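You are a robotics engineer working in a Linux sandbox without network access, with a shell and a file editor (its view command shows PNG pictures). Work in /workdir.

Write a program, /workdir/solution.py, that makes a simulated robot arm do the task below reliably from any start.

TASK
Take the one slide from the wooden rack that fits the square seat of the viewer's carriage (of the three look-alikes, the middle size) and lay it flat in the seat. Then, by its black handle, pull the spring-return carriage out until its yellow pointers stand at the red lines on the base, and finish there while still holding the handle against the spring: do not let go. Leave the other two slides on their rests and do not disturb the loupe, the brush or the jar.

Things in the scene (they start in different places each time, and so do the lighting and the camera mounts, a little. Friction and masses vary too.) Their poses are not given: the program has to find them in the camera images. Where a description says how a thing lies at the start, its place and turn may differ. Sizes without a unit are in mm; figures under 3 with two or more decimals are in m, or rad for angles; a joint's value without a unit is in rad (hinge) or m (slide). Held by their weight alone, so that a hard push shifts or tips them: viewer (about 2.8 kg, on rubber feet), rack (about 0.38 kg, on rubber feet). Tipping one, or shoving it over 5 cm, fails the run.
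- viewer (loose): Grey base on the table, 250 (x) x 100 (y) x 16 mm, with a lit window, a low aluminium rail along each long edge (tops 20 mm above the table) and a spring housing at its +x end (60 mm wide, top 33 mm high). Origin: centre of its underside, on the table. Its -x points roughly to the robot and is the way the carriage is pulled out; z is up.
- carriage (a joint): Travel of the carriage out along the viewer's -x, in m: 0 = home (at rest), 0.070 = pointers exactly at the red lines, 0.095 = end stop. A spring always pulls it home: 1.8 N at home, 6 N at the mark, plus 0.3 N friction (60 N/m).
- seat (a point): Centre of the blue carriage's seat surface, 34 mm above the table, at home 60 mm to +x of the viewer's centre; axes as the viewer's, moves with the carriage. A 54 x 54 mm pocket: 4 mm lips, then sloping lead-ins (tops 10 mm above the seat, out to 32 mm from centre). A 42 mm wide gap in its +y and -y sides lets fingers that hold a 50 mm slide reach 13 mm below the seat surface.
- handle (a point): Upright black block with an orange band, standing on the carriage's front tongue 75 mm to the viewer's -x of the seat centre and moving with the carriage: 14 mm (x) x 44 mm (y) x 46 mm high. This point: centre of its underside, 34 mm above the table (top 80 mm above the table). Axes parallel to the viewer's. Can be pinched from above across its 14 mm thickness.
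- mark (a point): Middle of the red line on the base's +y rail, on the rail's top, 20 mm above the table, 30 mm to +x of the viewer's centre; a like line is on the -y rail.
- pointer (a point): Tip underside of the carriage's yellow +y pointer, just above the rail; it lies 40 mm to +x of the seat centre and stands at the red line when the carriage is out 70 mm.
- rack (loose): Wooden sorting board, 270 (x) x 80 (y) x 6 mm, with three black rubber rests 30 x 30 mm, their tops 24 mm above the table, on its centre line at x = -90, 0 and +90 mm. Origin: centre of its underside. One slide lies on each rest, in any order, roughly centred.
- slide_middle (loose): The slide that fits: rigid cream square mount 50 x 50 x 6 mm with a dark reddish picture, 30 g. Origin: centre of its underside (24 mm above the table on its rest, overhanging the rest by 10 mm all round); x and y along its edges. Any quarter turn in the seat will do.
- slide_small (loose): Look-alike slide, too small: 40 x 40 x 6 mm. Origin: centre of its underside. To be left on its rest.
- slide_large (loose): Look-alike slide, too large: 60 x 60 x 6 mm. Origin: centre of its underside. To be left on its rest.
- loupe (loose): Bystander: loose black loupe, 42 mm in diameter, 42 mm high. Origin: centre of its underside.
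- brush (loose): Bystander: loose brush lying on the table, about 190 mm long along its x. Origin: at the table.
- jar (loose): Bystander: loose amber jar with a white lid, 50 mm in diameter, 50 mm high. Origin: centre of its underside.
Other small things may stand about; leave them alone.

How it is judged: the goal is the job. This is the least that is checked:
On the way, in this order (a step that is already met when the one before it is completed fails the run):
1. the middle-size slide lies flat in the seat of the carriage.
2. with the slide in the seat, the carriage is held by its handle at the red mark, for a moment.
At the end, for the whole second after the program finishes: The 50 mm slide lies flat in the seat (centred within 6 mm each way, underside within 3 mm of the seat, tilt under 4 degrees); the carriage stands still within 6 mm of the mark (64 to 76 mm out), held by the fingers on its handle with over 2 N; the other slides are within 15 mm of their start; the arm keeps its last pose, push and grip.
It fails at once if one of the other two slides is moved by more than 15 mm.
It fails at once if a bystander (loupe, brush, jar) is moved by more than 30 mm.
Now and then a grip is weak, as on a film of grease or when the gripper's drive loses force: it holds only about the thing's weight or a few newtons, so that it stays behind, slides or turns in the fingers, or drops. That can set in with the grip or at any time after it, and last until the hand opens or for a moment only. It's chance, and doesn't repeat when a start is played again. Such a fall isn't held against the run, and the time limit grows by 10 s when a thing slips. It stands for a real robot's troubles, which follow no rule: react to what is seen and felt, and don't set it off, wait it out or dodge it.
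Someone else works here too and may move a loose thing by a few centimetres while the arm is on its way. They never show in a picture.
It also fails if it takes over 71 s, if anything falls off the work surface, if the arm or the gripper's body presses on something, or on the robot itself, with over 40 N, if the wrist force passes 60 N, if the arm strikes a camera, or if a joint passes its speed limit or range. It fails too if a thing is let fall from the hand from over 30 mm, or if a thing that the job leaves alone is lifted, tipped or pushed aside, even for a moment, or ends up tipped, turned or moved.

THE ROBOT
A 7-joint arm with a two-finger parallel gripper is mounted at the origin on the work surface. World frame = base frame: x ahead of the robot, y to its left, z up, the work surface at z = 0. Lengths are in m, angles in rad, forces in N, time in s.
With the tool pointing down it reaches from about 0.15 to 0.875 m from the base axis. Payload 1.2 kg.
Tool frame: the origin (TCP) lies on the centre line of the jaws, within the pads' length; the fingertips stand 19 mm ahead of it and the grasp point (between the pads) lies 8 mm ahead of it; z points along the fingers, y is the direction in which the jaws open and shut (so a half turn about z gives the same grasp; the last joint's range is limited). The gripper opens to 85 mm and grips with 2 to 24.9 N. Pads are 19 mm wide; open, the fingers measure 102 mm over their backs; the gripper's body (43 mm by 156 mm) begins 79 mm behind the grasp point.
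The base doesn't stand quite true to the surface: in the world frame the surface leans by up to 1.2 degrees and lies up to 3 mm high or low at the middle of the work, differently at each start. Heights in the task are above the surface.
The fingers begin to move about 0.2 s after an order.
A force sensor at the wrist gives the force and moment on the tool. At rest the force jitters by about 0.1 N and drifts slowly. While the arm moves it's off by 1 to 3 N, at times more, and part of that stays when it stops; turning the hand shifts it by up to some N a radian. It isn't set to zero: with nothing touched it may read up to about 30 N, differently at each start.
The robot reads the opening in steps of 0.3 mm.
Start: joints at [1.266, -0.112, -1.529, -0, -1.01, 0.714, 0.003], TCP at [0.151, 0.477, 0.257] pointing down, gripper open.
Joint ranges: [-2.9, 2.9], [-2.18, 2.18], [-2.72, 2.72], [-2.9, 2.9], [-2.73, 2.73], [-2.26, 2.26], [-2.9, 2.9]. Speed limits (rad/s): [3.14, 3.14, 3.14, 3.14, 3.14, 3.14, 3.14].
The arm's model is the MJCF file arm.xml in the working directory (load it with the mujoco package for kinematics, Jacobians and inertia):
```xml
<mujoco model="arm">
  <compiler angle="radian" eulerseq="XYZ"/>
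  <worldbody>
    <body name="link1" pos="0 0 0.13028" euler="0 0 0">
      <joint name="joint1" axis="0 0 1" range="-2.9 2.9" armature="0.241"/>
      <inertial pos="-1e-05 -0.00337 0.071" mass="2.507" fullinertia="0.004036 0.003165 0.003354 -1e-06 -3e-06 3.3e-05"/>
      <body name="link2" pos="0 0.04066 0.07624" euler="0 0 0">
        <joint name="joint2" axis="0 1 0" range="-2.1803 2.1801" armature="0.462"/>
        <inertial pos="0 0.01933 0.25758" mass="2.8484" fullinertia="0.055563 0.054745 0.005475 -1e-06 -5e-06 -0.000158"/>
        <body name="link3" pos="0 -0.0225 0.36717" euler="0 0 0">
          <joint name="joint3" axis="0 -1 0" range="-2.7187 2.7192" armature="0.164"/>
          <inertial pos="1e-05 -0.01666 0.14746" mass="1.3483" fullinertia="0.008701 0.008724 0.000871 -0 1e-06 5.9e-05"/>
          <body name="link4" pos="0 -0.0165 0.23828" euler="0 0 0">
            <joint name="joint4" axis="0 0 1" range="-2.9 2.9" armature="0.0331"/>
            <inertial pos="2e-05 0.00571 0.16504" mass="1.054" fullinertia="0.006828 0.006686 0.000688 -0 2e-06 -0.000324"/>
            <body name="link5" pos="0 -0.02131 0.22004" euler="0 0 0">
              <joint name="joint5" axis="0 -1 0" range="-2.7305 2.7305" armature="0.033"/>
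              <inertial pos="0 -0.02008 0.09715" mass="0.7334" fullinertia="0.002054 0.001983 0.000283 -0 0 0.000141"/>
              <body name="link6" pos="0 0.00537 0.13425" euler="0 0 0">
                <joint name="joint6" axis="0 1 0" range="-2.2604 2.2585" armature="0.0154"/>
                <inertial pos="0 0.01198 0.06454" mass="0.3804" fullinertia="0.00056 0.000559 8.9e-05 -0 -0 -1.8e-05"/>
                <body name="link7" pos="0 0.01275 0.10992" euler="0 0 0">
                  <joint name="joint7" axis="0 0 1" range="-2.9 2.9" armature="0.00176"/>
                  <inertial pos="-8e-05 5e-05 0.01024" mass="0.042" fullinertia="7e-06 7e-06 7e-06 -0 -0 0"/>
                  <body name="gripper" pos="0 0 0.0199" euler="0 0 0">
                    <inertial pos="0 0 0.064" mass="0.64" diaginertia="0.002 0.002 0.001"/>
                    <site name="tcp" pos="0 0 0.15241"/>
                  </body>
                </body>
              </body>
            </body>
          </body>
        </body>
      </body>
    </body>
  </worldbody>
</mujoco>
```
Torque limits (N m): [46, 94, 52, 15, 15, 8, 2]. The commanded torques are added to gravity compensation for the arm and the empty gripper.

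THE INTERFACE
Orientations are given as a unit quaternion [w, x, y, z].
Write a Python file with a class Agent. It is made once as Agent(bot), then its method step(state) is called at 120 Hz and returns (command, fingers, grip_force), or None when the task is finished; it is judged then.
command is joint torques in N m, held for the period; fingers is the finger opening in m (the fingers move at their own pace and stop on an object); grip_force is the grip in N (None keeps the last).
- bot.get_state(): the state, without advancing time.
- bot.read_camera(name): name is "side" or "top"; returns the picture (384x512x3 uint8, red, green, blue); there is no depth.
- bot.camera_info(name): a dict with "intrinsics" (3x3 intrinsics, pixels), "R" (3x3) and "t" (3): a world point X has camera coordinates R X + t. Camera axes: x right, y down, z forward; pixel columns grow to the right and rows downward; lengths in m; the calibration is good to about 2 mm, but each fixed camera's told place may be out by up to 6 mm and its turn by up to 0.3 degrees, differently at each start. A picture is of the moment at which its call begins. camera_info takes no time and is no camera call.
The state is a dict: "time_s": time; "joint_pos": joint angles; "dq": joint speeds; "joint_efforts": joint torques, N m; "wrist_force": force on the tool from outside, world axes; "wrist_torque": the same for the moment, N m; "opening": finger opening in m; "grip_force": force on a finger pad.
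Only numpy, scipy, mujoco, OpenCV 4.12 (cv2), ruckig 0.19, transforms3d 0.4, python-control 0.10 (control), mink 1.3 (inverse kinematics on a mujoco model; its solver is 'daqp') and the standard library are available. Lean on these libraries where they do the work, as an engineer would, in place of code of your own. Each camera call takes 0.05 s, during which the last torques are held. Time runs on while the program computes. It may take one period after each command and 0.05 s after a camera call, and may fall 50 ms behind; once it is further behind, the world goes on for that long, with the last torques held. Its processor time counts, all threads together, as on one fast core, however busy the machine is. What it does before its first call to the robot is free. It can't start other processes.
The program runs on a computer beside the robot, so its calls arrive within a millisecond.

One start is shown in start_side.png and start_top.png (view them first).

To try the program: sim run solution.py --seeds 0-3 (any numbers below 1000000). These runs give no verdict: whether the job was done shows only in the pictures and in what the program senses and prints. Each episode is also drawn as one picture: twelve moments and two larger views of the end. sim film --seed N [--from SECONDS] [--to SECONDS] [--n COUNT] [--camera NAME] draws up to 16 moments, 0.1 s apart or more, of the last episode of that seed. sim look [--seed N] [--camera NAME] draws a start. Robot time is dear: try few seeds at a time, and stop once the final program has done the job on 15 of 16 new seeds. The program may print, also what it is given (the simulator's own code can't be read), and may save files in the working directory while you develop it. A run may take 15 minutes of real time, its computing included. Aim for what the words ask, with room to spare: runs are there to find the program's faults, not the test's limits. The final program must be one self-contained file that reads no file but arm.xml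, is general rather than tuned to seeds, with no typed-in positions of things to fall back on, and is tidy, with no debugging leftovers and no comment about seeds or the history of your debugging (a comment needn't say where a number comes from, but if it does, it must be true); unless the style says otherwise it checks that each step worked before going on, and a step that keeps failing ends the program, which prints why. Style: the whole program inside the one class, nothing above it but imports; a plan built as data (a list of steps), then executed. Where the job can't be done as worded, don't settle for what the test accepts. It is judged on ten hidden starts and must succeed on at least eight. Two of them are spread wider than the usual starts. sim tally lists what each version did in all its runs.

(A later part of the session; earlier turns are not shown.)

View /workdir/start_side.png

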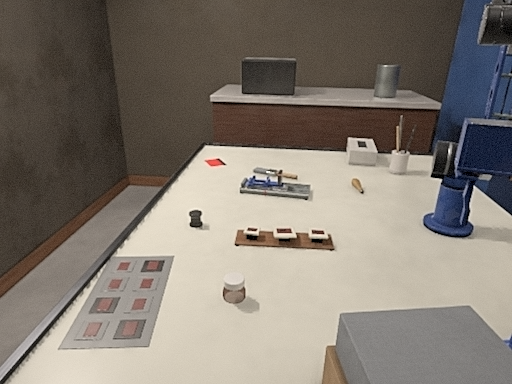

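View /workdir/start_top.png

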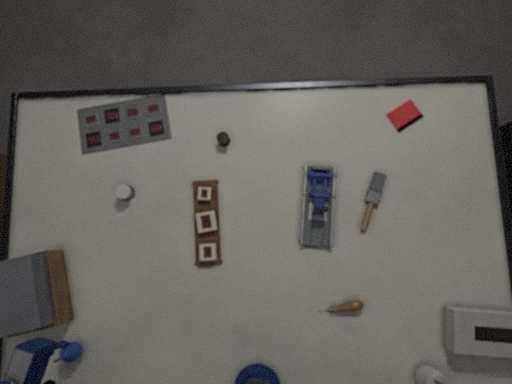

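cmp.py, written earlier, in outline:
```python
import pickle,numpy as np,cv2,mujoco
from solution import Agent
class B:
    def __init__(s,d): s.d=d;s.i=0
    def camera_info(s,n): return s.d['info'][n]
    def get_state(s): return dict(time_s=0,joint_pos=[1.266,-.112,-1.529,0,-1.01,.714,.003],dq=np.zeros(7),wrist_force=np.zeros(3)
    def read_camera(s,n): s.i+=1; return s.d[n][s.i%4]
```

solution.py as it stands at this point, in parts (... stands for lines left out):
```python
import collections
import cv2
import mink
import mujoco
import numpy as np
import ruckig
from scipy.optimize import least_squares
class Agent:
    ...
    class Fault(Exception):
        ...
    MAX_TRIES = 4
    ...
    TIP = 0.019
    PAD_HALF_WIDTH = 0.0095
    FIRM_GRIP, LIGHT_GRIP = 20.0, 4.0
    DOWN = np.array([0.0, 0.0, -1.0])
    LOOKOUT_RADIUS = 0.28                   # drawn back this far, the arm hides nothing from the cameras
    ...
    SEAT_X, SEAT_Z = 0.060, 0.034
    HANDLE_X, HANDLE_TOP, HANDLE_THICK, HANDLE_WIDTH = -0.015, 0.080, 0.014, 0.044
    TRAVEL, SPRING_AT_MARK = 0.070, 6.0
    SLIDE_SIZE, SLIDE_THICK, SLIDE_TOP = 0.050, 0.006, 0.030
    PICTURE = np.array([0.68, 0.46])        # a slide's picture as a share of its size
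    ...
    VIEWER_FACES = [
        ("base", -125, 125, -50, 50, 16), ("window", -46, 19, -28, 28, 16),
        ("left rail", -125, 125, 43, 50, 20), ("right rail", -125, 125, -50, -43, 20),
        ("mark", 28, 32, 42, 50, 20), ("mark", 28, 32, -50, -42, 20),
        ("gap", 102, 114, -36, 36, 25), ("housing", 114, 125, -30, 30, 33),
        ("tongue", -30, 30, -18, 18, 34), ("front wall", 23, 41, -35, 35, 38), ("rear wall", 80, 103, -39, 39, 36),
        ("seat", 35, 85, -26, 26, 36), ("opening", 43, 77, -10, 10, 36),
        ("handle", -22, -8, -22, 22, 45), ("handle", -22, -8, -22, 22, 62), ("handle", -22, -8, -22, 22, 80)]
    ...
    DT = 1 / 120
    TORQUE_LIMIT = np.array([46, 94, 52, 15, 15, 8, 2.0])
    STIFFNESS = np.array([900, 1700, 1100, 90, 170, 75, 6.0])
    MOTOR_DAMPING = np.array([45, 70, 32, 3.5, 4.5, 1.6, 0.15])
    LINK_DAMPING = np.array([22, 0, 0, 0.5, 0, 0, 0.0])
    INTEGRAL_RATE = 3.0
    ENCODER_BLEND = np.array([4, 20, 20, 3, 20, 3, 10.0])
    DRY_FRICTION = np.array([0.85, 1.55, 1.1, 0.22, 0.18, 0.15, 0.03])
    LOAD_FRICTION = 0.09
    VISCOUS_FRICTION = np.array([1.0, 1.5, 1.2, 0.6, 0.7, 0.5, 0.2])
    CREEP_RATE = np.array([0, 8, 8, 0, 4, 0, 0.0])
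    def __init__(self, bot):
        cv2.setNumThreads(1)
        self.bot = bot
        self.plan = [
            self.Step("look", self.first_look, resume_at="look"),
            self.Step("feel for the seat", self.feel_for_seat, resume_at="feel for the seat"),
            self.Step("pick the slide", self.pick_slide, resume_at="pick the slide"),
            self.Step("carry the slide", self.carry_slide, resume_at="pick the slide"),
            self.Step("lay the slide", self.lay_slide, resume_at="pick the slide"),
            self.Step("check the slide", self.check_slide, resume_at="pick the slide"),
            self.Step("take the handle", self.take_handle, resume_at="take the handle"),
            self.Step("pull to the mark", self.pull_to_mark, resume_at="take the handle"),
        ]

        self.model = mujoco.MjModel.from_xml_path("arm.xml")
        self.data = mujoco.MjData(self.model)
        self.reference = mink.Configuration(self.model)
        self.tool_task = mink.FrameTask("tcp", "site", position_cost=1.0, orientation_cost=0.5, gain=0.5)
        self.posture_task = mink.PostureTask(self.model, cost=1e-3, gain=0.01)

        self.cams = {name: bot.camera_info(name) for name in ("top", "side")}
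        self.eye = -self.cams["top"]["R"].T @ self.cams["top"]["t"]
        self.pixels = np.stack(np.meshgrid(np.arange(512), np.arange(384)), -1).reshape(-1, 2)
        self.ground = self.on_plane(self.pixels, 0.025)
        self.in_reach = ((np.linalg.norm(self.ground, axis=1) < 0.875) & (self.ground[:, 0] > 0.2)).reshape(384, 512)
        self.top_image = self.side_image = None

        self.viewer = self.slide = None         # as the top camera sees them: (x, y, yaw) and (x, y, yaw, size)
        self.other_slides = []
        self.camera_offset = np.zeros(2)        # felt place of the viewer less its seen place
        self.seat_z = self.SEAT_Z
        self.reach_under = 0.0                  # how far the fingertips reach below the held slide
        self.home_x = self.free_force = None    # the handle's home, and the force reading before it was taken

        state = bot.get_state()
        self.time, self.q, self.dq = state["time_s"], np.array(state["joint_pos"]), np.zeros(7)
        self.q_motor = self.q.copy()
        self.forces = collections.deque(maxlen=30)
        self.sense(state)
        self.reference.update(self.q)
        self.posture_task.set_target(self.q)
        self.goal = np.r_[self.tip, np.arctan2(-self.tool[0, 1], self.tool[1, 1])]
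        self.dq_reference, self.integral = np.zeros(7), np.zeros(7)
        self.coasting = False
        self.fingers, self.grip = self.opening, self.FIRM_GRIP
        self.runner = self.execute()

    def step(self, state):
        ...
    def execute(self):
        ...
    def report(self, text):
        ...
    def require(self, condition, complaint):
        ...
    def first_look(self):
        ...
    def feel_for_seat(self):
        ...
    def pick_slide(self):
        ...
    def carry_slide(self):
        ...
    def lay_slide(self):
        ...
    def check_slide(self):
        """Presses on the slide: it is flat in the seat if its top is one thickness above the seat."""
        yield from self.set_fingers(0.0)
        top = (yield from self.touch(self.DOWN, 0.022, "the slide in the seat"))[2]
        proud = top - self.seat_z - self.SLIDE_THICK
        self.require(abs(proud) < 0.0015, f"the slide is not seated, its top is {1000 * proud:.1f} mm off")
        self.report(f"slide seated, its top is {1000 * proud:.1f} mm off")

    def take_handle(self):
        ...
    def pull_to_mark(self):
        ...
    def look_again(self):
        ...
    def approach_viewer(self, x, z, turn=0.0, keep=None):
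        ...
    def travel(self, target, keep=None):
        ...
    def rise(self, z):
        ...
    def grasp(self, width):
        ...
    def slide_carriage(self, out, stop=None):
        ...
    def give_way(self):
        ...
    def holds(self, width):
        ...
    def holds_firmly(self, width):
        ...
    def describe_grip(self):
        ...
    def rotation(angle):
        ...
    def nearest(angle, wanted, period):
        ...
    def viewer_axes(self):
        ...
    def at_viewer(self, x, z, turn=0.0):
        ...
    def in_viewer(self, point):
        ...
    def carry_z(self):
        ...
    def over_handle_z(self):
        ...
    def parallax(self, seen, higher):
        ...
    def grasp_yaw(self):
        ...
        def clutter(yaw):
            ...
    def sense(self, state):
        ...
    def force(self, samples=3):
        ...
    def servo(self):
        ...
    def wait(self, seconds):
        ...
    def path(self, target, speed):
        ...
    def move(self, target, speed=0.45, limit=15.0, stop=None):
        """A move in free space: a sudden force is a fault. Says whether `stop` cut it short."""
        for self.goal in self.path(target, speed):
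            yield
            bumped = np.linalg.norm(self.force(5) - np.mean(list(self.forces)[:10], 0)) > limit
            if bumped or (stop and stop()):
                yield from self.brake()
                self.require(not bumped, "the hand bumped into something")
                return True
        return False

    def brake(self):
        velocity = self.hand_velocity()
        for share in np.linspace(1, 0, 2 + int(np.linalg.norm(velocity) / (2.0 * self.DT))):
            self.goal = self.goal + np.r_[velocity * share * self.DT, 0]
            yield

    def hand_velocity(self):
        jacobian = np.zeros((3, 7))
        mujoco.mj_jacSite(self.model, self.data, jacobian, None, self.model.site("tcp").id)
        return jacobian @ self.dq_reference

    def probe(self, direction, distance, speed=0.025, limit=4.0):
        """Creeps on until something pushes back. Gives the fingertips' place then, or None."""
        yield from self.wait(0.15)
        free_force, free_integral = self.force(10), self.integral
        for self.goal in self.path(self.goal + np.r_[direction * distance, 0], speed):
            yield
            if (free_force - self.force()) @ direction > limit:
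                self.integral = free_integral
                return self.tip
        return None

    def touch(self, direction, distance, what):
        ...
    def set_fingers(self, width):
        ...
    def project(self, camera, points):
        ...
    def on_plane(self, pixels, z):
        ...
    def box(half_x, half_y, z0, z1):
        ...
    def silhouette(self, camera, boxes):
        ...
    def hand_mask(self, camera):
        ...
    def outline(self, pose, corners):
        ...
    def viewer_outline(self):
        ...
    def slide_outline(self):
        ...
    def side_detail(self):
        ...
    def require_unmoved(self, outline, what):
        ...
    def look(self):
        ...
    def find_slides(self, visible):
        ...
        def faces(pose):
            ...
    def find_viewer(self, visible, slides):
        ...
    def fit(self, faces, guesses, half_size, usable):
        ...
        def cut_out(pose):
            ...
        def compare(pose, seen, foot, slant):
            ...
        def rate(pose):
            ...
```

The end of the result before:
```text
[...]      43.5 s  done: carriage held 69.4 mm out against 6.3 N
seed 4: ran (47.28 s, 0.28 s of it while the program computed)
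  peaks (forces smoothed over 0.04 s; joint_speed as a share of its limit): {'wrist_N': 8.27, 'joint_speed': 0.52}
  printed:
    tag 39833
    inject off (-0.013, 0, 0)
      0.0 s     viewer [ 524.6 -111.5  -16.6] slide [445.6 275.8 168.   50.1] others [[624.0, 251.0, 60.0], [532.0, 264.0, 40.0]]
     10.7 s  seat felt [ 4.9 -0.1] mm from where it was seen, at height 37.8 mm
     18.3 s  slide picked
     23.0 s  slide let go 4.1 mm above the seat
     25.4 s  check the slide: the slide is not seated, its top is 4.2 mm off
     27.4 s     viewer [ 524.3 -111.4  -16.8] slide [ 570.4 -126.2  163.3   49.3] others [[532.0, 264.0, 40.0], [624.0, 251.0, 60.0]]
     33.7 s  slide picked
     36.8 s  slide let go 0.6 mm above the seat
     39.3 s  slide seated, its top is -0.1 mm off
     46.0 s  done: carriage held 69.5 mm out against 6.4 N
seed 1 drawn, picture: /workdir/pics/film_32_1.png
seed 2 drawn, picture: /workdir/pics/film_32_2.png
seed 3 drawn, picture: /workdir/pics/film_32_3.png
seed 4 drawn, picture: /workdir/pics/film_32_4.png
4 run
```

```bash
cd /workdir; python - <<'E'
s=open('solution.py').read()
s=s.replace('self.pull_to_mark, resume_at="take the handle"','self.pull_to_mark, resume_at="check the slide"')
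s=s.replace('''above the seat."""
        yield from self.set_fingers(0.0)
''','''above the seat."""
        if np.linalg.norm(self.in_viewer(self.goal) - [self.SEAT_X, 0]) > 0.005:
            self.fingers = 0.0
            yield from self.approach_viewer(self.SEAT_X, self.seat_z + 0.020)
        yield from self.set_fingers(0.0)
''')
s=s.replace('''        for self.goal in self.path(target, speed):
''','''        for pose in self.path(target, speed):
            self.goal = pose
''').replace('''        for self.goal in self.path(self.goal + np.r_[direction * distance, 0], speed):
''','''        for pose in self.path(self.goal + np.r_[direction * distance, 0], speed):
            self.goal = pose
''')
s=s.replace('''        velocity = self.hand_velocity()
''','''        jacobian = np.zeros((3, 7))
        mujoco.mj_jacSite(self.model, self.data, jacobian, None, self.model.site("tcp").id)
        velocity = jacobian @ self.dq_reference
''')
a=s.index('    def hand_velocity'); b=s.index('    def probe')
s=s[:a]+s[b:]
open('solution.py','w').write(s)
E
sed -n 1,260p solution.py; sim run solution.py --seeds 100-107
```

```text
import collections

import cv2
import mink
import mujoco
import numpy as np
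import ruckig
from scipy.optimize import least_squares


class Agent:
    """Lays the middle-size slide in the viewer's seat and holds the carriage out at the mark.

    The top camera finds the viewer and the slides. Feeling the handle and the seat with the fingers
    takes out that camera's offset and the unknown table height. While the arm hides things from above,
    the side camera tells whether they have been moved.

    Steps are generators that yield once per control period. A hand pose is (x, y, z, yaw) of the point
    between the fingertips with the tool pointing down; the jaws open across the yaw direction.
    """

    class Fault(Exception):
        """A step did not work."""

    Step = collections.namedtuple("Step", "name action resume_at")
    MAX_TRIES = 4

    # Hand.
    TIP = 0.019
    PAD_HALF_WIDTH = 0.0095
    FIRM_GRIP, LIGHT_GRIP = 20.0, 4.0
    DOWN = np.array([0.0, 0.0, -1.0])
    LOOKOUT_RADIUS = 0.28                   # drawn back this far, the arm hides nothing from the cameras

    # Things: x along the viewer with the carriage at home, heights above the table.
    SEAT_X, SEAT_Z = 0.060, 0.034
    HANDLE_X, HANDLE_TOP, HANDLE_THICK, HANDLE_WIDTH = -0.015, 0.080, 0.014, 0.044
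    TRAVEL, SPRING_AT_MARK = 0.070, 6.0
    SLIDE_SIZE, SLIDE_THICK, SLIDE_TOP = 0.050, 0.006, 0.030
    PICTURE = np.array([0.68, 0.46])        # a slide's picture as a share of its size

    # The viewer from above, in painting order: (colour class, x0, x1, y0, y1, height), mm.
    VIEWER_FACES = [
        ("base", -125, 125, -50, 50, 16), ("window", -46, 19, -28, 28, 16),
        ("left rail", -125, 125, 43, 50, 20), ("right rail", -125, 125, -50, -43, 20),
        ("mark", 28, 32, 42, 50, 20), ("mark", 28, 32, -50, -42, 20),
        ("gap", 102, 114, -36, 36, 25), ("housing", 114, 125, -30, 30, 33),
        ("tongue", -30, 30, -18, 18, 34), ("front wall", 23, 41, -35, 35, 38), ("rear wall", 80, 103, -39, 39, 36),
        ("seat", 35, 85, -26, 26, 36), ("opening", 43, 77, -10, 10, 36),
        ("handle", -22, -8, -22, 22, 45), ("handle", -22, -8, -22, 22, 62), ("handle", -22, -8, -22, 22, 80)]

    # Joint servo.
    DT = 1 / 120
    TORQUE_LIMIT = np.array([46, 94, 52, 15, 15, 8, 2.0])
    STIFFNESS = np.array([900, 1700, 1100, 90, 170, 75, 6.0])
    MOTOR_DAMPING = np.array([45, 70, 32, 3.5, 4.5, 1.6, 0.15])
    LINK_DAMPING = np.array([22, 0, 0, 0.5, 0, 0, 0.0])
    INTEGRAL_RATE = 3.0
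    ENCODER_BLEND = np.array([4, 20, 20, 3, 20, 3, 10.0])
    DRY_FRICTION = np.array([0.85, 1.55, 1.1, 0.22, 0.18, 0.15, 0.03])
    LOAD_FRICTION = 0.09
    VISCOUS_FRICTION = np.array([1.0, 1.5, 1.2, 0.6, 0.7, 0.5, 0.2])
    CREEP_RATE = np.array([0, 8, 8, 0, 4, 0, 0.0])

    def __init__(self, bot):
        cv2.setNumThreads(1)
        self.bot = bot
        self.plan = [
            self.Step("look", self.first_look, resume_at="look"),
            self.Step("feel for the seat", self.feel_for_seat, resume_at="feel for the seat"),
            self.Step("pick the slide", self.pick_slide, resume_at="pick the slide"),
            self.Step("carry the slide", self.carry_slide, resume_at="pick the slide"),
            self.Step("lay the slide", self.lay_slide, resume_at="pick the slide"),
            self.Step("check the slide", self.check_slide, resume_at="pick the slide"),
            self.Step("take the handle", self.take_handle, resume_at="take the handle"),
            self.Step("pull to the mark", self.pull_to_mark, resume_at="check the slide"),
        ]

        self.model = mujoco.MjModel.from_xml_path("arm.xml")
        self.data = mujoco.MjData(self.model)
        self.reference = mink.Configuration(self.model)
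        self.tool_task = mink.FrameTask("tcp", "site", position_cost=1.0, orientation_cost=0.5, gain=0.5)
        self.posture_task = mink.PostureTask(self.model, cost=1e-3, gain=0.01)

        self.cams = {name: bot.camera_info(name) for name in ("top", "side")}
        self.eye = -self.cams["top"]["R"].T @ self.cams["top"]["t"]
        self.pixels = np.stack(np.meshgrid(np.arange(512), np.arange(384)), -1).reshape(-1, 2)
        self.ground = self.on_plane(self.pixels, 0.025)
        self.in_reach = ((np.linalg.norm(self.ground, axis=1) < 0.875) & (self.ground[:, 0] > 0.2)).reshape(384, 512)
        self.top_image = self.side_image = None

        self.viewer = self.slide = None         # as the top camera sees them: (x, y, yaw) and (x, y, yaw, size)
        self.other_slides = []
        self.camera_offset = np.zeros(2)        # felt place of the viewer less its seen place
        self.seat_z = self.SEAT_Z
        self.reach_under = 0.0                  # how far the fingertips reach below the held slide
        self.home_x = self.free_force = None    # the handle's home, and the force reading before it was taken

        state = bot.get_state()
        self.time, self.q, self.dq = state["time_s"], np.array(state["joint_pos"]), np.zeros(7)
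        self.q_motor = self.q.copy()
        self.forces = collections.deque(maxlen=30)
        self.sense(state)
        self.reference.update(self.q)
        self.posture_task.set_target(self.q)
        self.goal = np.r_[self.tip, np.arctan2(-self.tool[0, 1], self.tool[1, 1])]
        self.dq_reference, self.integral = np.zeros(7), np.zeros(7)
        self.coasting = False
        self.fingers, self.grip = self.opening, self.FIRM_GRIP
        self.runner = self.execute()

    def step(self, state):
        self.sense(state)
        try:
            next(self.runner)
        except StopIteration:
            return None
        return self.servo(), self.fingers, self.grip

    def execute(self):
        """Works through the plan. After a fault it looks again and resumes where the failed step says."""
        names = [step.name for step in self.plan]
        faults = collections.Counter()
        index, must_look = 0, False
        while index < len(self.plan):
            step = self.plan[index]
            try:
                if must_look:
                    yield from self.look_again()
                yield from step.action()
            except self.Fault as fault:
                faults[step.name] += 1
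                self.report(f"{step.name}: {fault}")
                if faults[step.name] >= self.MAX_TRIES:
                    self.report(f"giving up: '{step.name}' keeps failing")
                    return
                index, must_look = names.index(step.resume_at), True
            else:
                index, must_look = index + 1, False

    def report(self, text):
        print(f"{self.time:5.1f} s  {text}")

    def require(self, condition, complaint):
        if not condition:
            raise self.Fault(complaint)

    # ------------------------------------------------------------------ the steps

    def first_look(self):
        yield from self.look()
        self.require(self.slide is not None and len(self.other_slides) == 2, "the three slides were not all seen")

    def feel_for_seat(self):
        """Touches the handle's side and front, then the seat's floor."""
        along, across = self.viewer_axes()
        self.camera_offset = np.zeros(2)
        level, above = self.HANDLE_TOP - 0.018, self.HANDLE_TOP + 0.022
        self.fingers = 0.080
        yield from self.approach_viewer(self.HANDLE_X, above)
        yield from self.move(self.at_viewer(self.HANDLE_X, level), speed=0.08, limit=7.0)
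        spot = yield from self.touch(across, 0.040, "the handle's side")
        self.camera_offset += across[:2] * (self.in_viewer(spot)[1] - (self.opening - self.HANDLE_WIDTH) / 2)

        front = self.HANDLE_X - self.HANDLE_THICK / 2 - self.PAD_HALF_WIDTH
        yield from self.move(self.at_viewer(self.HANDLE_X, level))
        yield from self.move(self.at_viewer(front - 0.016, level))
        yield from self.set_fingers(0.028)
        spot = yield from self.touch(along, 0.040, "the handle's front")
        self.camera_offset += along[:2] * (self.in_viewer(spot)[0] - front)

        yield from self.move(self.at_viewer(front - 0.008, level))
        yield from self.move(self.at_viewer(front - 0.008, above))
        yield from self.move(self.at_viewer(self.SEAT_X, above))
        yield from self.move(self.at_viewer(self.SEAT_X, self.SEAT_Z + 0.014))
        seat_z = (yield from self.touch(self.DOWN, 0.028, "the seat"))[2]
        yield from self.move(self.at_viewer(self.SEAT_X, seat_z + 0.030))
        yield from self.require_unmoved(self.viewer_outline(), "the viewer")
        self.require(np.linalg.norm(self.camera_offset) < 0.025, "touch and sight disagree")
        self.seat_z = seat_z
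        self.report(f"seat felt {np.round(1000 * self.camera_offset, 1)} mm from where it was seen, "
                    f"at height {1000 * seat_z:.1f} mm")

    def pick_slide(self):
        """Feels for the slide's top with shut fingers, then grips it by its edges and lifts it."""
        if self.holds(self.SLIDE_SIZE):
            return
        self.fingers = 0.0
        self.require(self.slide is not None, "the slide is nowhere to be seen")
        xy, yaw = self.slide[:2] + self.camera_offset, self.grasp_yaw()
        yield from self.travel([*xy, self.seat_z + 0.024, yaw])
        yield from self.require_unmoved(self.slide_outline(), "the slide")
        top = (yield from self.touch(self.DOWN, 0.075, "the slide"))[2]
        xy = (xy + self.parallax(self.slide, top - self.SLIDE_TOP)
              - self.parallax(self.viewer, self.seat_z - self.SEAT_Z))
        yield from self.move([*xy, top + 0.008, yaw])
        yield from self.set_fingers(0.070)
        yield from self.require_unmoved(self.slide_outline(), "the slide")

        floor = yield from self.probe(self.DOWN, 0.020)
        if floor is not None:
            self.require(floor[2] < top - 0.003, "the fingers cannot get down beside the slide")
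            yield from self.move([*xy, floor[2] + 0.0007, yaw])
        self.require((yield from self.grasp(self.SLIDE_SIZE)), f"no hold on the slide ({self.describe_grip()})")
        self.reach_under = top - self.SLIDE_THICK - self.tip[2]
        yield from self.move([*xy, self.carry_z(), yaw], speed=0.12)
        self.require(self.holds(self.SLIDE_SIZE), f"the slide stayed behind ({self.describe_grip()})")
        self.report("slide picked")

    def carry_slide(self):
        yield from self.approach_viewer(self.SEAT_X, self.carry_z(), keep=self.SLIDE_SIZE)

    def lay_slide(self):
        """Lowers the slide in a light grip, so that the lead-ins can shift and level it, and lets go."""
        seated = self.seat_z - self.reach_under
        self.grip = self.LIGHT_GRIP
        yield from self.probe(self.DOWN, self.goal[2] - seated - 0.012, speed=0.05, limit=9.0)
        yield from self.probe(self.DOWN, self.goal[2] - seated + 0.002, limit=9.0)
        self.require(self.tip[2] < seated + 0.015, "something is in the way above the seat")
        self.report(f"slide let go {1000 * (self.tip[2] - seated):.1f} mm above the seat")
        yield from self.set_fingers(0.066)
        yield from self.move(self.at_viewer(self.SEAT_X, self.seat_z + 0.020), speed=0.1)

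    def check_slide(self):
        """Presses on the slide: it is flat in the seat if its top is one thickness above the seat."""
        if np.linalg.norm(self.in_viewer(self.goal) - [self.SEAT_X, 0]) > 0.005:
            self.fingers = 0.0
            yield from self.approach_viewer(self.SEAT_X, self.seat_z + 0.020)
        yield from self.set_fingers(0.0)
        top = (yield from self.touch(self.DOWN, 0.022, "the slide in the seat"))[2]
        proud = top - self.seat_z - self.SLIDE_THICK
        self.require(abs(proud) < 0.0015, f"the slide is not seated, its top is {1000 * proud:.1f} mm off")
        self.report(f"slide seated, its top is {1000 * proud:.1f} mm off")

    def take_handle(self):
        """Pinches the handle and presses it against its home stop, from where the travel is measured."""
        turn = np.copysign(np.pi / 2, np.arctan2(self.viewer[1], self.viewer[0]) - self.viewer[2])
        yield from self.rise(self.over_handle_z())
        self.fingers = 0.045
        yield from self.approach_viewer(self.HANDLE_X, self.over_handle_z(), turn)
        yield from self.move(self.at_viewer(self.HANDLE_X, self.seat_z + 0.020, turn), speed=0.08, limit=7.0)
        yield from self.wait(0.15)
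        self.free_force = self.force(10)
        self.require((yield from self.grasp(self.HANDLE_THICK)), f"no hold on the handle ({self.describe_grip()})")
        spot = yield from self.touch(self.viewer_axes()[0], 0.020, "the home stop")
        self.home_x = self.in_viewer(spot)[0]

    def pull_to_mark(self):
        """Pulls the carriage out and checks that it stays there; a failing grip is taken afresh at home."""
        for _ in range(self.MAX_TRIES):
            yield from self.slide_carriage(self.TRAVEL, stop=lambda: not self.holds_firmly(self.HANDLE_THICK))
            steady_since, deadline = self.time, self.time + 3.0
            while self.holds_firmly(self.HANDLE_THICK) and self.time < deadline:
                self.give_way()
                yield
                out = self.home_x - self.in_viewer(self.tip)[0]
                pull = (self.force(20) - self.free_force) @ self.viewer_axes()[0]
                if abs(out - self.TRAVEL) > 0.0015 or abs(pull - self.SPRING_AT_MARK) > 3.0:
                    steady_since = self.time
                elif self.time - steady_since > 0.6:
seed 100: ran (32.97 s, 0.14 s of it while the program computed)
  peaks (forces smoothed over 0.04 s; joint_speed as a share of its limit): {'wrist_N': 7.83, 'joint_speed': 0.53}
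  printed:
     11.1 s  seat felt [2.8 8.5] mm from where it was seen, at height 33.7 mm
     18.3 s  slide picked
     22.5 s  slide let go -0.2 mm above the seat
     25.0 s  slide seated, its top is -0.0 mm off
     31.7 s  done: carriage held 69.6 mm out against 6.2 N
seed 101: ran (33.61 s, 0.16 s of it while the program computed)
  peaks (forces smoothed over 0.04 s; joint_speed as a share of its limit): {'wrist_N': 7.09, 'joint_speed': 0.52}
  printed:
     10.9 s  seat felt [-1.4 -0.5] mm from where it was seen, at height 35.2 mm
     18.7 s  slide picked
     22.6 s  slide let go -0.2 mm above the seat
     25.2 s  slide seated, its top is -0.1 mm off
     32.3 s  done: carriage held 69.4 mm out against 6.6 N
seed 102: ran (34.73 s, 0.41 s of it while the program computed)
  peaks (forces smoothed over 0.04 s; joint_speed as a share of its limit): {'wrist_N': 7.91, 'joint_speed': 0.53}; upsets: ['viewer was moved 26 mm at 1.6 s']
  printed:
      2.4 s  feel for the seat: the viewer has been moved
     13.4 s  seat felt [-3.7 -4. ] mm from where it was seen, at height 31.6 mm
     20.4 s  slide picked
     24.0 s  slide let go -1.3 mm above the seat
     26.5 s  slide seated, its top is -0.1 mm off
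     33.4 s  done: carriage held 69.3 mm out against 6.2 N
seed 103: ran (34.34 s, 0.43 s of it while the program computed)
  peaks (forces smoothed over 0.04 s; joint_speed as a share of its limit): {'wrist_N': 8.27, 'joint_speed': 0.51}; upsets: ['viewer was moved 18 mm at 1.6 s']
  printed:
      2.4 s  feel for the seat: the viewer has been moved
     13.5 s  seat felt [  0.6 -10.4] mm from where it was seen, at height 31.8 mm
     20.3 s  slide picked
     23.3 s  slide let go -0.0 mm above the seat
     25.8 s  slide seated, its top is 0.0 mm off
     33.0 s  done: carriage held 69.3 mm out against 6.3 N
seed 104: ran (32.82 s, 0.14 s of it while the program computed)
  peaks (forces smoothed over 0.04 s; joint_speed as a share of its limit): {'wrist_N': 7.83, 'joint_speed': 0.52}
  printed:
     11.1 s  seat felt [ 5. -3.] mm from where it was seen, at height 32.4 mm
     18.2 s  slide picked
     22.3 s  slide let go -0.2 mm above the seat
     24.8 s  slide seated, its top is -0.1 mm off
     31.5 s  done: carriage held 69.5 mm out against 6.1 N
seed 105: ran (33.93 s, 0.45 s of it while the program computed)
  peaks (forces smoothed over 0.04 s; joint_speed as a share of its limit): {'wrist_N': 7.84, 'joint_speed': 0.52}; upsets: ['viewer was moved 29 mm at 1.8 s']
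  printed:
      2.5 s  feel for the seat: the viewer has been moved
     13.3 s  seat felt [-5.9 -8.4] mm from where it was seen, at height 37.2 mm
     20.2 s  slide picked
     23.4 s  slide let go -0.1 mm above the seat
     25.9 s  slide seated, its top is 0.0 mm off
     32.6 s  done: carriage held 69.5 mm out against 6.3 N
seed 106: ran (32.62 s, 0.13 s of it while the program computed)
  peaks (forces smoothed over 0.04 s; joint_speed as a share of its limit): {'wrist_N': 7.81, 'joint_speed': 0.52}
  printed:
     11.3 s  seat felt [0.5 1. ] mm from where it was seen, at height 32.5 mm
     18.2 s  slide picked
     21.6 s  slide let go -0.3 mm above the seat
     24.1 s  slide seated, its top is -0.1 mm off
     31.3 s  done: carriage held 69.4 mm out against 6.4 N
seed 107: ran (32.17 s, 0.12 s of it while the program computed)
  peaks (forces smoothed over 0.04 s; joint_speed as a share of its limit): {'wrist_N': 7.39, 'joint_speed': 0.51}
  printed:
     11.1 s  seat felt [-1.4  6.4] mm from where it was seen, at height 35.5 mm
     18.2 s  slide picked
     21.6 s  slide let go -0.2 mm above the seat
     24.1 s  slide seated, its top is -0.1 mm off
     30.9 s  done: carriage held 69.5 mm out against 6.4 N
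seed 100 drawn, picture: /workdir/pics/film_40_100.png
seed 101 drawn, picture: /workdir/pics/film_40_101.png
seed 102 drawn, picture: /workdir/pics/film_40_102.png
seed 103 drawn, picture: /workdir/pics/film_40_103.png
seed 104 drawn, picture: /workdir/pics/film_40_104.png
seed 105 drawn, picture: /workdir/pics/film_40_105.png
seed 106 drawn, picture: /workdir/pics/film_40_106.png
seed 107 drawn, picture: /workdir/pics/film_40_107.png
8 run
```

```bash
cd /workdir; sim run solution.py --seeds 108-115; sim tally; python - <<'E'
import cv2,glob,numpy as np
O=[]
for s in range(100,116):
    im=cv2.imread(glob.glob(f'pics/film_*_{s}.png')[0])[675:,600:]
    x=cv2.resize(im[165:365,190:430],None,fx=2,fy=2,interpolation=cv2.INTER_CUBIC); cv2.putText(x,str(s),(5,25),0,.8,(0,0,255),2); O.append(x)
cv2.imwrite('z.png',np.vstack([np.hstack(O[i:i+4]) for i in range(0,16,4)]))
E
```

View /workdir/z.png

```text
seed 108: ran (34.73 s, 0.28 s of it while the program computed)
  peaks (forces smoothed over 0.04 s; joint_speed as a share of its limit): {'wrist_N': 7.62, 'joint_speed': 0.52}; upsets: ['viewer was moved 27 mm at 1.5 s']
  printed:
      2.3 s  feel for the seat: the viewer has been moved
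     13.7 s  seat felt [-0.3  2.7] mm from where it was seen, at height 35.1 mm
     20.6 s  slide picked
     23.9 s  slide let go -0.3 mm above the seat
     26.4 s  slide seated, its top is -0.2 mm off
     33.4 s  done: carriage held 69.4 mm out against 6.4 N
seed 109: ran (32.63 s, 0.12 s of it while the program computed)
  peaks (forces smoothed over 0.04 s; joint_speed as a share of its limit): {'wrist_N': 7.87, 'joint_speed': 0.52}
  printed:
     10.9 s  seat felt [ 1.5 10.4] mm from where it was seen, at height 37.3 mm
     18.2 s  slide picked
     21.6 s  slide let go -0.3 mm above the seat
     24.1 s  slide seated, its top is -0.2 mm off
     31.3 s  done: carriage held 69.3 mm out against 6.3 N
seed 110: ran (34.11 s, 0.17 s of it while the program computed)
  peaks (forces smoothed over 0.04 s; joint_speed as a share of its limit): {'wrist_N': 7.81, 'joint_speed': 0.52}
  printed:
     11.4 s  seat felt [11.   1.1] mm from where it was seen, at height 35.0 mm
     18.9 s  slide picked
     23.2 s  slide let go -0.2 mm above the seat
     25.7 s  slide seated, its top is -0.0 mm off
     32.8 s  done: carriage held 69.4 mm out against 6.4 N
seed 111: ran (31.35 s, 0.11 s of it while the program computed)
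  peaks (forces smoothed over 0.04 s; joint_speed as a share of its limit): {'wrist_N': 7.59, 'joint_speed': 0.51}
  printed:
     10.9 s  seat felt [-0.1  7.6] mm from where it was seen, at height 37.7 mm
     17.7 s  slide picked
     20.7 s  slide let go -1.4 mm above the seat
     23.2 s  slide seated, its top is -0.1 mm off
     30.1 s  done: carriage held 69.4 mm out against 6.7 N
seed 112: ran (32.6 s, 0.23 s of it while the program computed)
  peaks (forces smoothed over 0.04 s; joint_speed as a share of its limit): {'wrist_N': 7.57, 'joint_speed': 0.52}
  printed:
     10.5 s  seat felt [-1.1 -5.7] mm from where it was seen, at height 33.1 mm
     17.8 s  slide picked
     21.7 s  slide let go -0.2 mm above the seat
     24.2 s  slide seated, its top is -0.1 mm off
     31.3 s  done: carriage held 69.4 mm out against 6.4 N
seed 113: ran (31.79 s, 0.2 s of it while the program computed)
  peaks (forces smoothed over 0.04 s; joint_speed as a share of its limit): {'wrist_N': 8.68, 'joint_speed': 0.55}
  printed:
     10.5 s  seat felt [-5.4 -2.7] mm from where it was seen, at height 36.1 mm
     17.5 s  slide picked
     21.1 s  slide let go 0.6 mm above the seat
     23.6 s  slide seated, its top is -0.1 mm off
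     30.5 s  done: carriage held 69.4 mm out against 6.3 N
seed 114: ran (34.84 s, 0.13 s of it while the program computed)
  peaks (forces smoothed over 0.04 s; joint_speed as a share of its limit): {'wrist_N': 8.14, 'joint_speed': 0.51}
  printed:
     11.6 s  seat felt [3.9 7.2] mm from where it was seen, at height 36.5 mm
     19.6 s  slide picked
     24.0 s  slide let go -0.3 mm above the seat
     26.5 s  slide seated, its top is -0.1 mm off
     33.5 s  done: carriage held 69.6 mm out against 6.3 N
seed 115: ran (6.78 s, 0.92 s of it while the program computed)
  peaks (forces smoothed over 0.04 s; joint_speed as a share of its limit): {'wrist_N': 3.14, 'joint_speed': 0.49}
  printed:
      0.0 s  look: the three slides were not all seen
      1.9 s  look: the three slides were not all seen
      3.5 s  look: the three slides were not all seen
      5.2 s  look: the three slides were not all seen
      5.2 s  giving up: 'look' keeps failing
seed 108 drawn, picture: /workdir/pics/film_48_108.png
seed 109 drawn, picture: /workdir/pics/film_48_109.png
seed 110 drawn, picture: /workdir/pics/film_48_110.png
seed 111 drawn, picture: /workdir/pics/film_48_111.png
seed 112 drawn, picture: /workdir/pics/film_48_112.png
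seed 113 drawn, picture: /workdir/pics/film_48_113.png
seed 114 drawn, picture: /workdir/pics/film_48_114.png
seed 115 drawn, picture: /workdir/pics/film_48_115.png
8 run
version 1, cap.py: 8 runs, on seeds 0-7; peak wrist force 1 N, highest fall 0 mm, largest shift of a thing to be left alone 0 mm
version 2, dev.py: 1 runs, on seeds 0; peak wrist force 8 N, highest fall 0 mm, largest shift of a thing to be left alone 0 mm
version 3, dev.py: 1 runs, on seeds 0; peak wrist force 9 N, highest fall 0 mm, largest shift of a thing to be left alone 0 mm
version 4, dev.py: 4 runs, on seeds 0-3; peak wrist force 14 N, highest fall 0 mm, largest shift of a thing to be left alone 0 mm
version 5, dev.py: 8 runs, on seeds 4-11; peak wrist force 8 N, highest fall 0 mm, largest shift of a thing to be left alone 0 mm
version 6, devi.py: 6 runs, on seeds 0-5; peak wrist force 23 N, highest fall 49 mm, largest shift of a thing to be left alone 0 mm
version 7, devi.py: 4 runs, on seeds 1-4; peak wrist force 10 N, highest fall 17 mm, largest shift of a thing to be left alone 0 mm
version 8, solution.py as it stands: 16 runs, on seeds 100-115; peak wrist force 9 N, highest fall 0 mm, largest shift of a thing to be left alone 0 mm
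```

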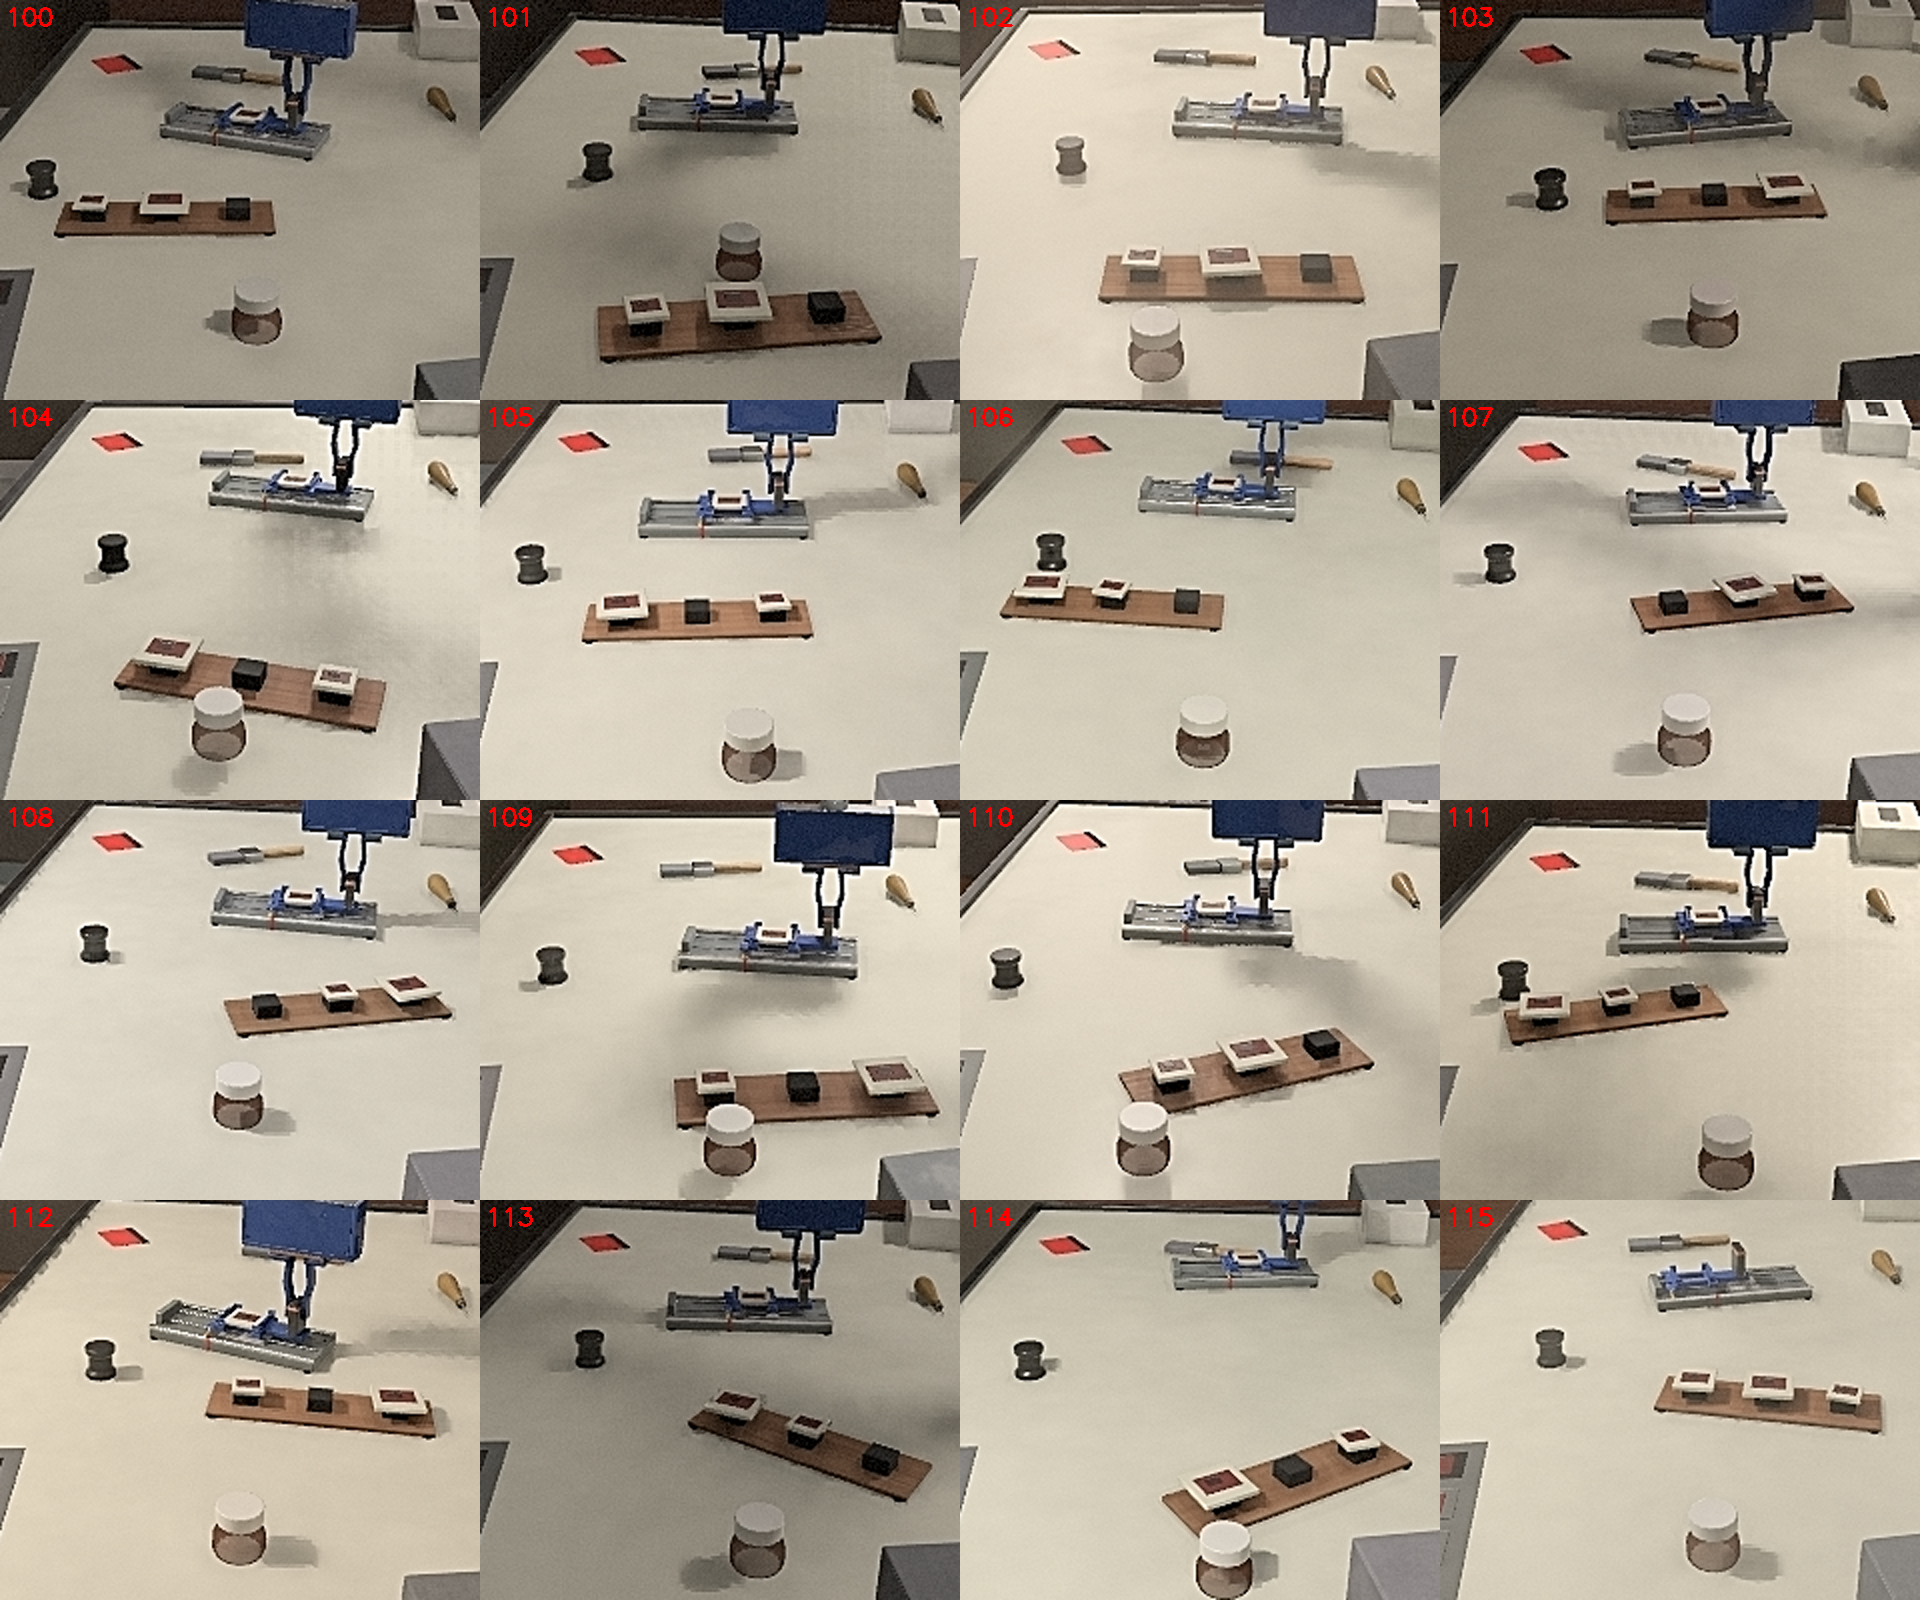

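```bash
cd /workdir; P=$(sim look --seed 115 --camera top | awk '{print $2}'); cat > t4.py <<E
import pickle,numpy as np,cv2
from cmp import B
from solution import Agent
np.set_printoptions(precision=2,suppress=True)
im=cv2.imread('$P')[...,::-1]; d=pickle.load(open('data/cap00.pkl','rb')); d['top']=[im]*4
class A(Agent):
    def fit(s,f,g,h,u):
        p,m,c=super().fit(f,g,h,u)
        if len(p)==4 and c and c['mount'].min()>.6: print(p*[1e3,1e3,57.3,1e3],round(m,2),c['mount'],c['picture'],round(c['picture'].mean()/c['mount'].mean(),2))
        return p,m,c
a=A(B(d)); list(a.look()); print(a.slide,len(a.other_slides))
cv2.imwrite('z.png',cv2.resize(np.clip(a.top_image[130:310,130:380]*200,0,255).astype('u1'),None,fx=4,fy=4,interpolation=cv2.INTER_CUBIC)[...,::-1])
E
python t4.py
```

View /workdir/z.png

```text
[ 595.51 -392.79 -149.64   78.99] 0.81 [0.85 0.84 0.84] [0.63 0.59 0.57] 0.71
[534.86 172.76 176.97  51.7 ] 0.2 [1.11 1.09 1.09] [0.45 0.36 0.34] 0.35
[349.54 192.22 165.73  41.55] 0.25 [1.16 1.13 1.13] [0.39 0.3  0.28] 0.28
[ 442.13  179.36 -183.32   62.48] 0.24 [1.05 1.02 1.02] [0.57 0.5  0.49] 0.5
[0.53 0.17 3.09 0.05] 1
```

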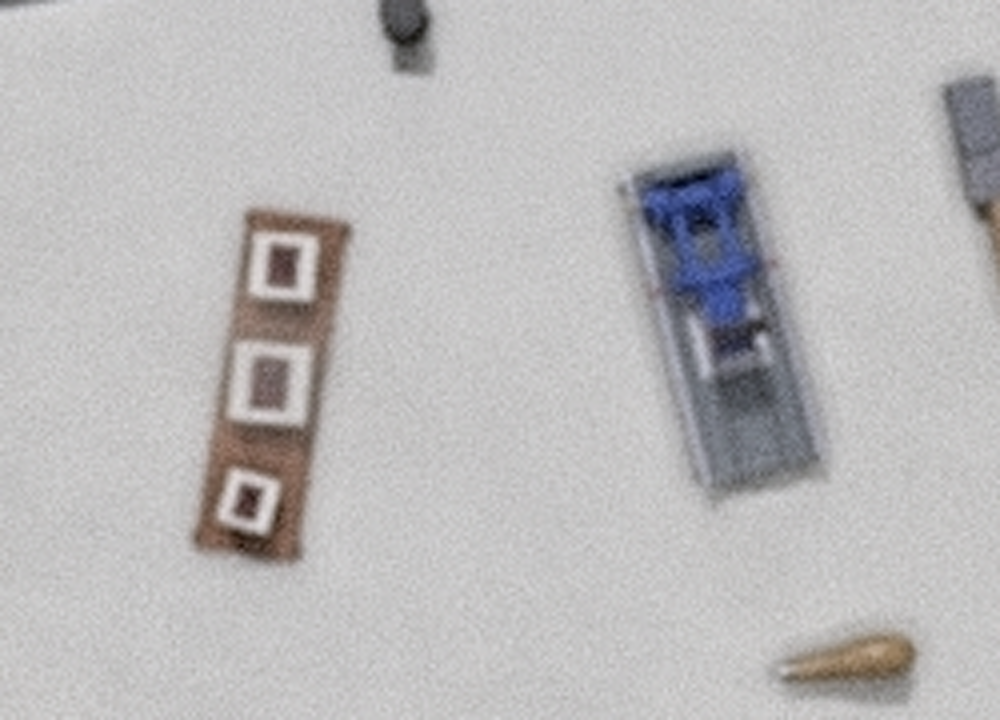

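```bash
cd /workdir; for s in $(seq 200 259); do echo $s $(sim look --seed $s --camera top | awk '{print $2}'); done > stills.txt; cat > t5.py <<'E'
import pickle,numpy as np,cv2
from cmp import B
from solution import Agent
d=pickle.load(open('data/cap00.pkl','rb')); bad=0; n=0
for l in open('stills.txt'):
    s,p=l.split(); d['top']=[cv2.imread(p)[...,::-1]]*4; a=Agent(B(d)); n+=1
    try:
        list(a.look()); z=sorted(round(o[3]*1e3) for o in a.other_slides)
        ok=a.slide is not None and len(z)==2 and z[0]<a.slide[3]*1e3<z[1]
    except a.Fault as e: ok=False; z=e
    if not ok: bad+=1; print(s,p,a.slide,z)
print(bad,'of',n)
E
OMP_NUM_THREADS=1 python t5.py; sim tally | tail -1
```

```text
222 /workdir/pics/look_28.png [0.5 0.1 3.1 0.1] [41]
225 /workdir/pics/look_31.png [ 0.4  0.4 -3.1  0.1] [42, 45]
2 of 60
version 8, solution.py as it stands: 16 runs, on seeds 100-115; peak wrist force 9 N, highest fall 0 mm, largest shift of a thing to be left alone 0 mm
```

```bash
cd /workdir; for k in 28 31; do sed "s#cv2.imread('[^']*')#cv2.imread('pics/look_$k.png')#; s#'z.png'#'z$k.png'#; s#130:310,130:380#130:310,60:310#; s#print(a.slide,#print(a.slide*1e3,#" t4.py > t6.py; python t6.py; echo; done; python -c "
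import cv2,numpy as np; cv2.imwrite('z.png',np.hstack([cv2.imread('z28.png'),cv2.imread('z31.png')]))"
```

View /workdir/z.png

```text
[582.77  82.45 125.57  65.06] 0.92 [0.77 0.69 0.66] [0.64 0.54 0.48] 0.78
[537.72  88.54 176.69  51.39] 0.22 [1.1  1.07 1.07] [0.53 0.45 0.44] 0.44
[448.34  99.18 164.85  40.96] 0.25 [1.12 1.09 1.09] [0.5  0.42 0.41] 0.4
[630.35  81.03 177.99  61.9 ] 0.24 [1.06 1.03 1.04] [0.56 0.48 0.48] 0.48
[ 201.59 -296.96   96.42   96.94] 0.51 [0.96 0.96 0.95] [0.78 0.69 0.59] 0.72
[ 537.72   88.54 3083.68   51.39] 1

[ 619.77  377.25 -160.79   64.17] 0.41 [1.05 1.04 1.04] [0.5  0.41 0.41] 0.42
[524.98 360.45 178.13  42.32] 0.27 [1.14 1.11 1.11] [0.43 0.34 0.33] 0.33
[ 433.77  350.24 -176.52   52.48] 0.25 [1.13 1.11 1.11] [0.44 0.33 0.33] 0.33
[ 757.79 -440.28   23.6    44.61] 0.37 [1.03 0.96 0.96] [0.32 0.12 0.11] 0.19
[  433.77   350.24 -3080.55    52.48] 2
```

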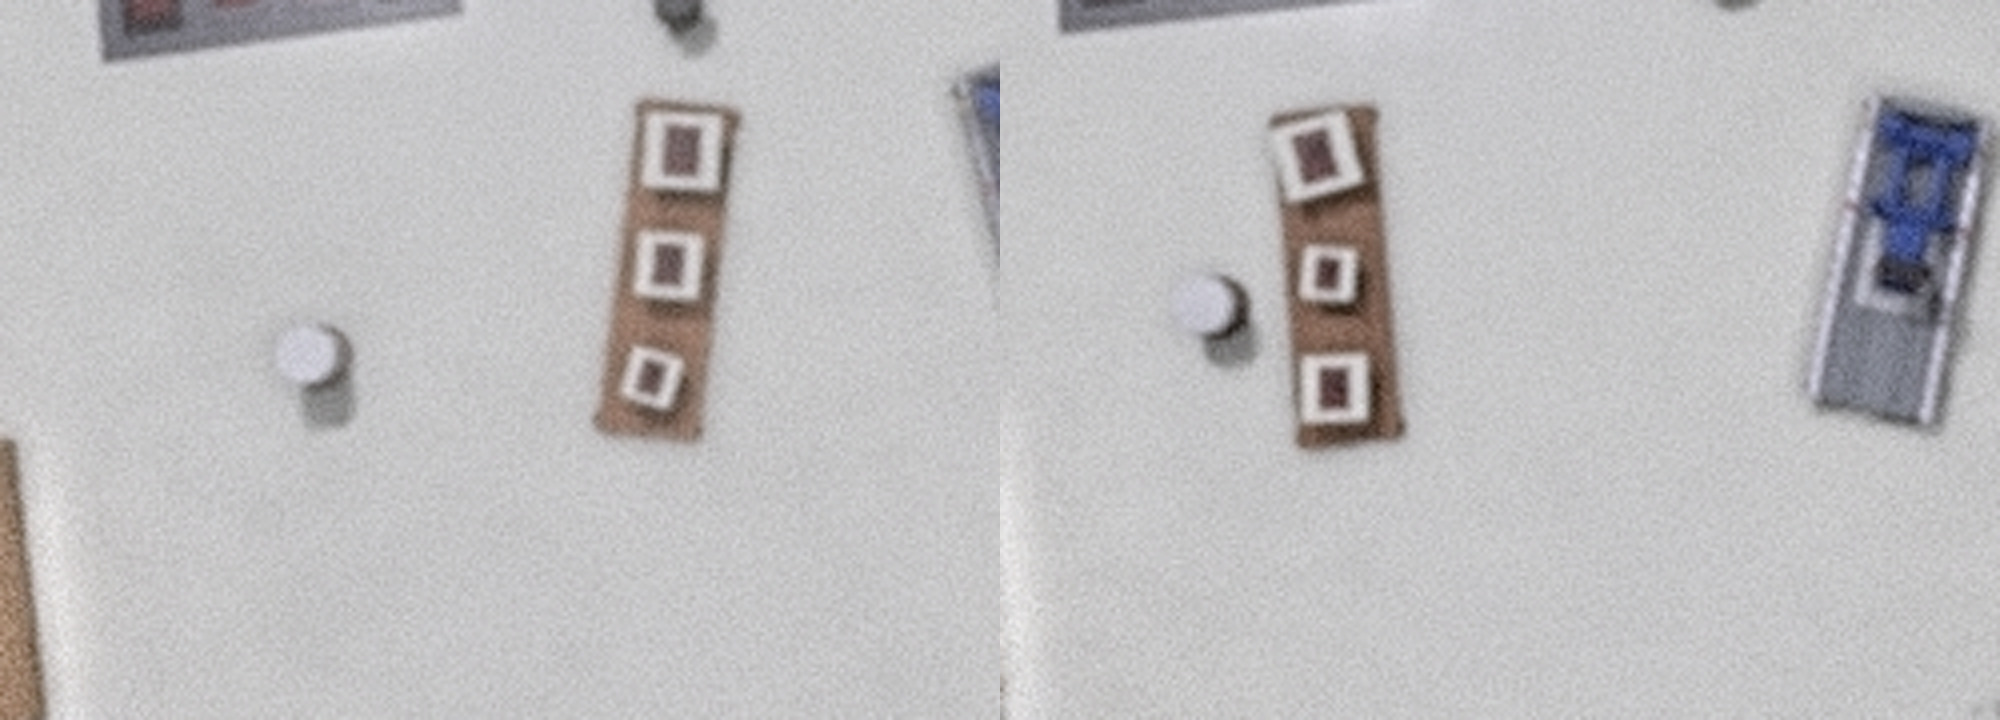

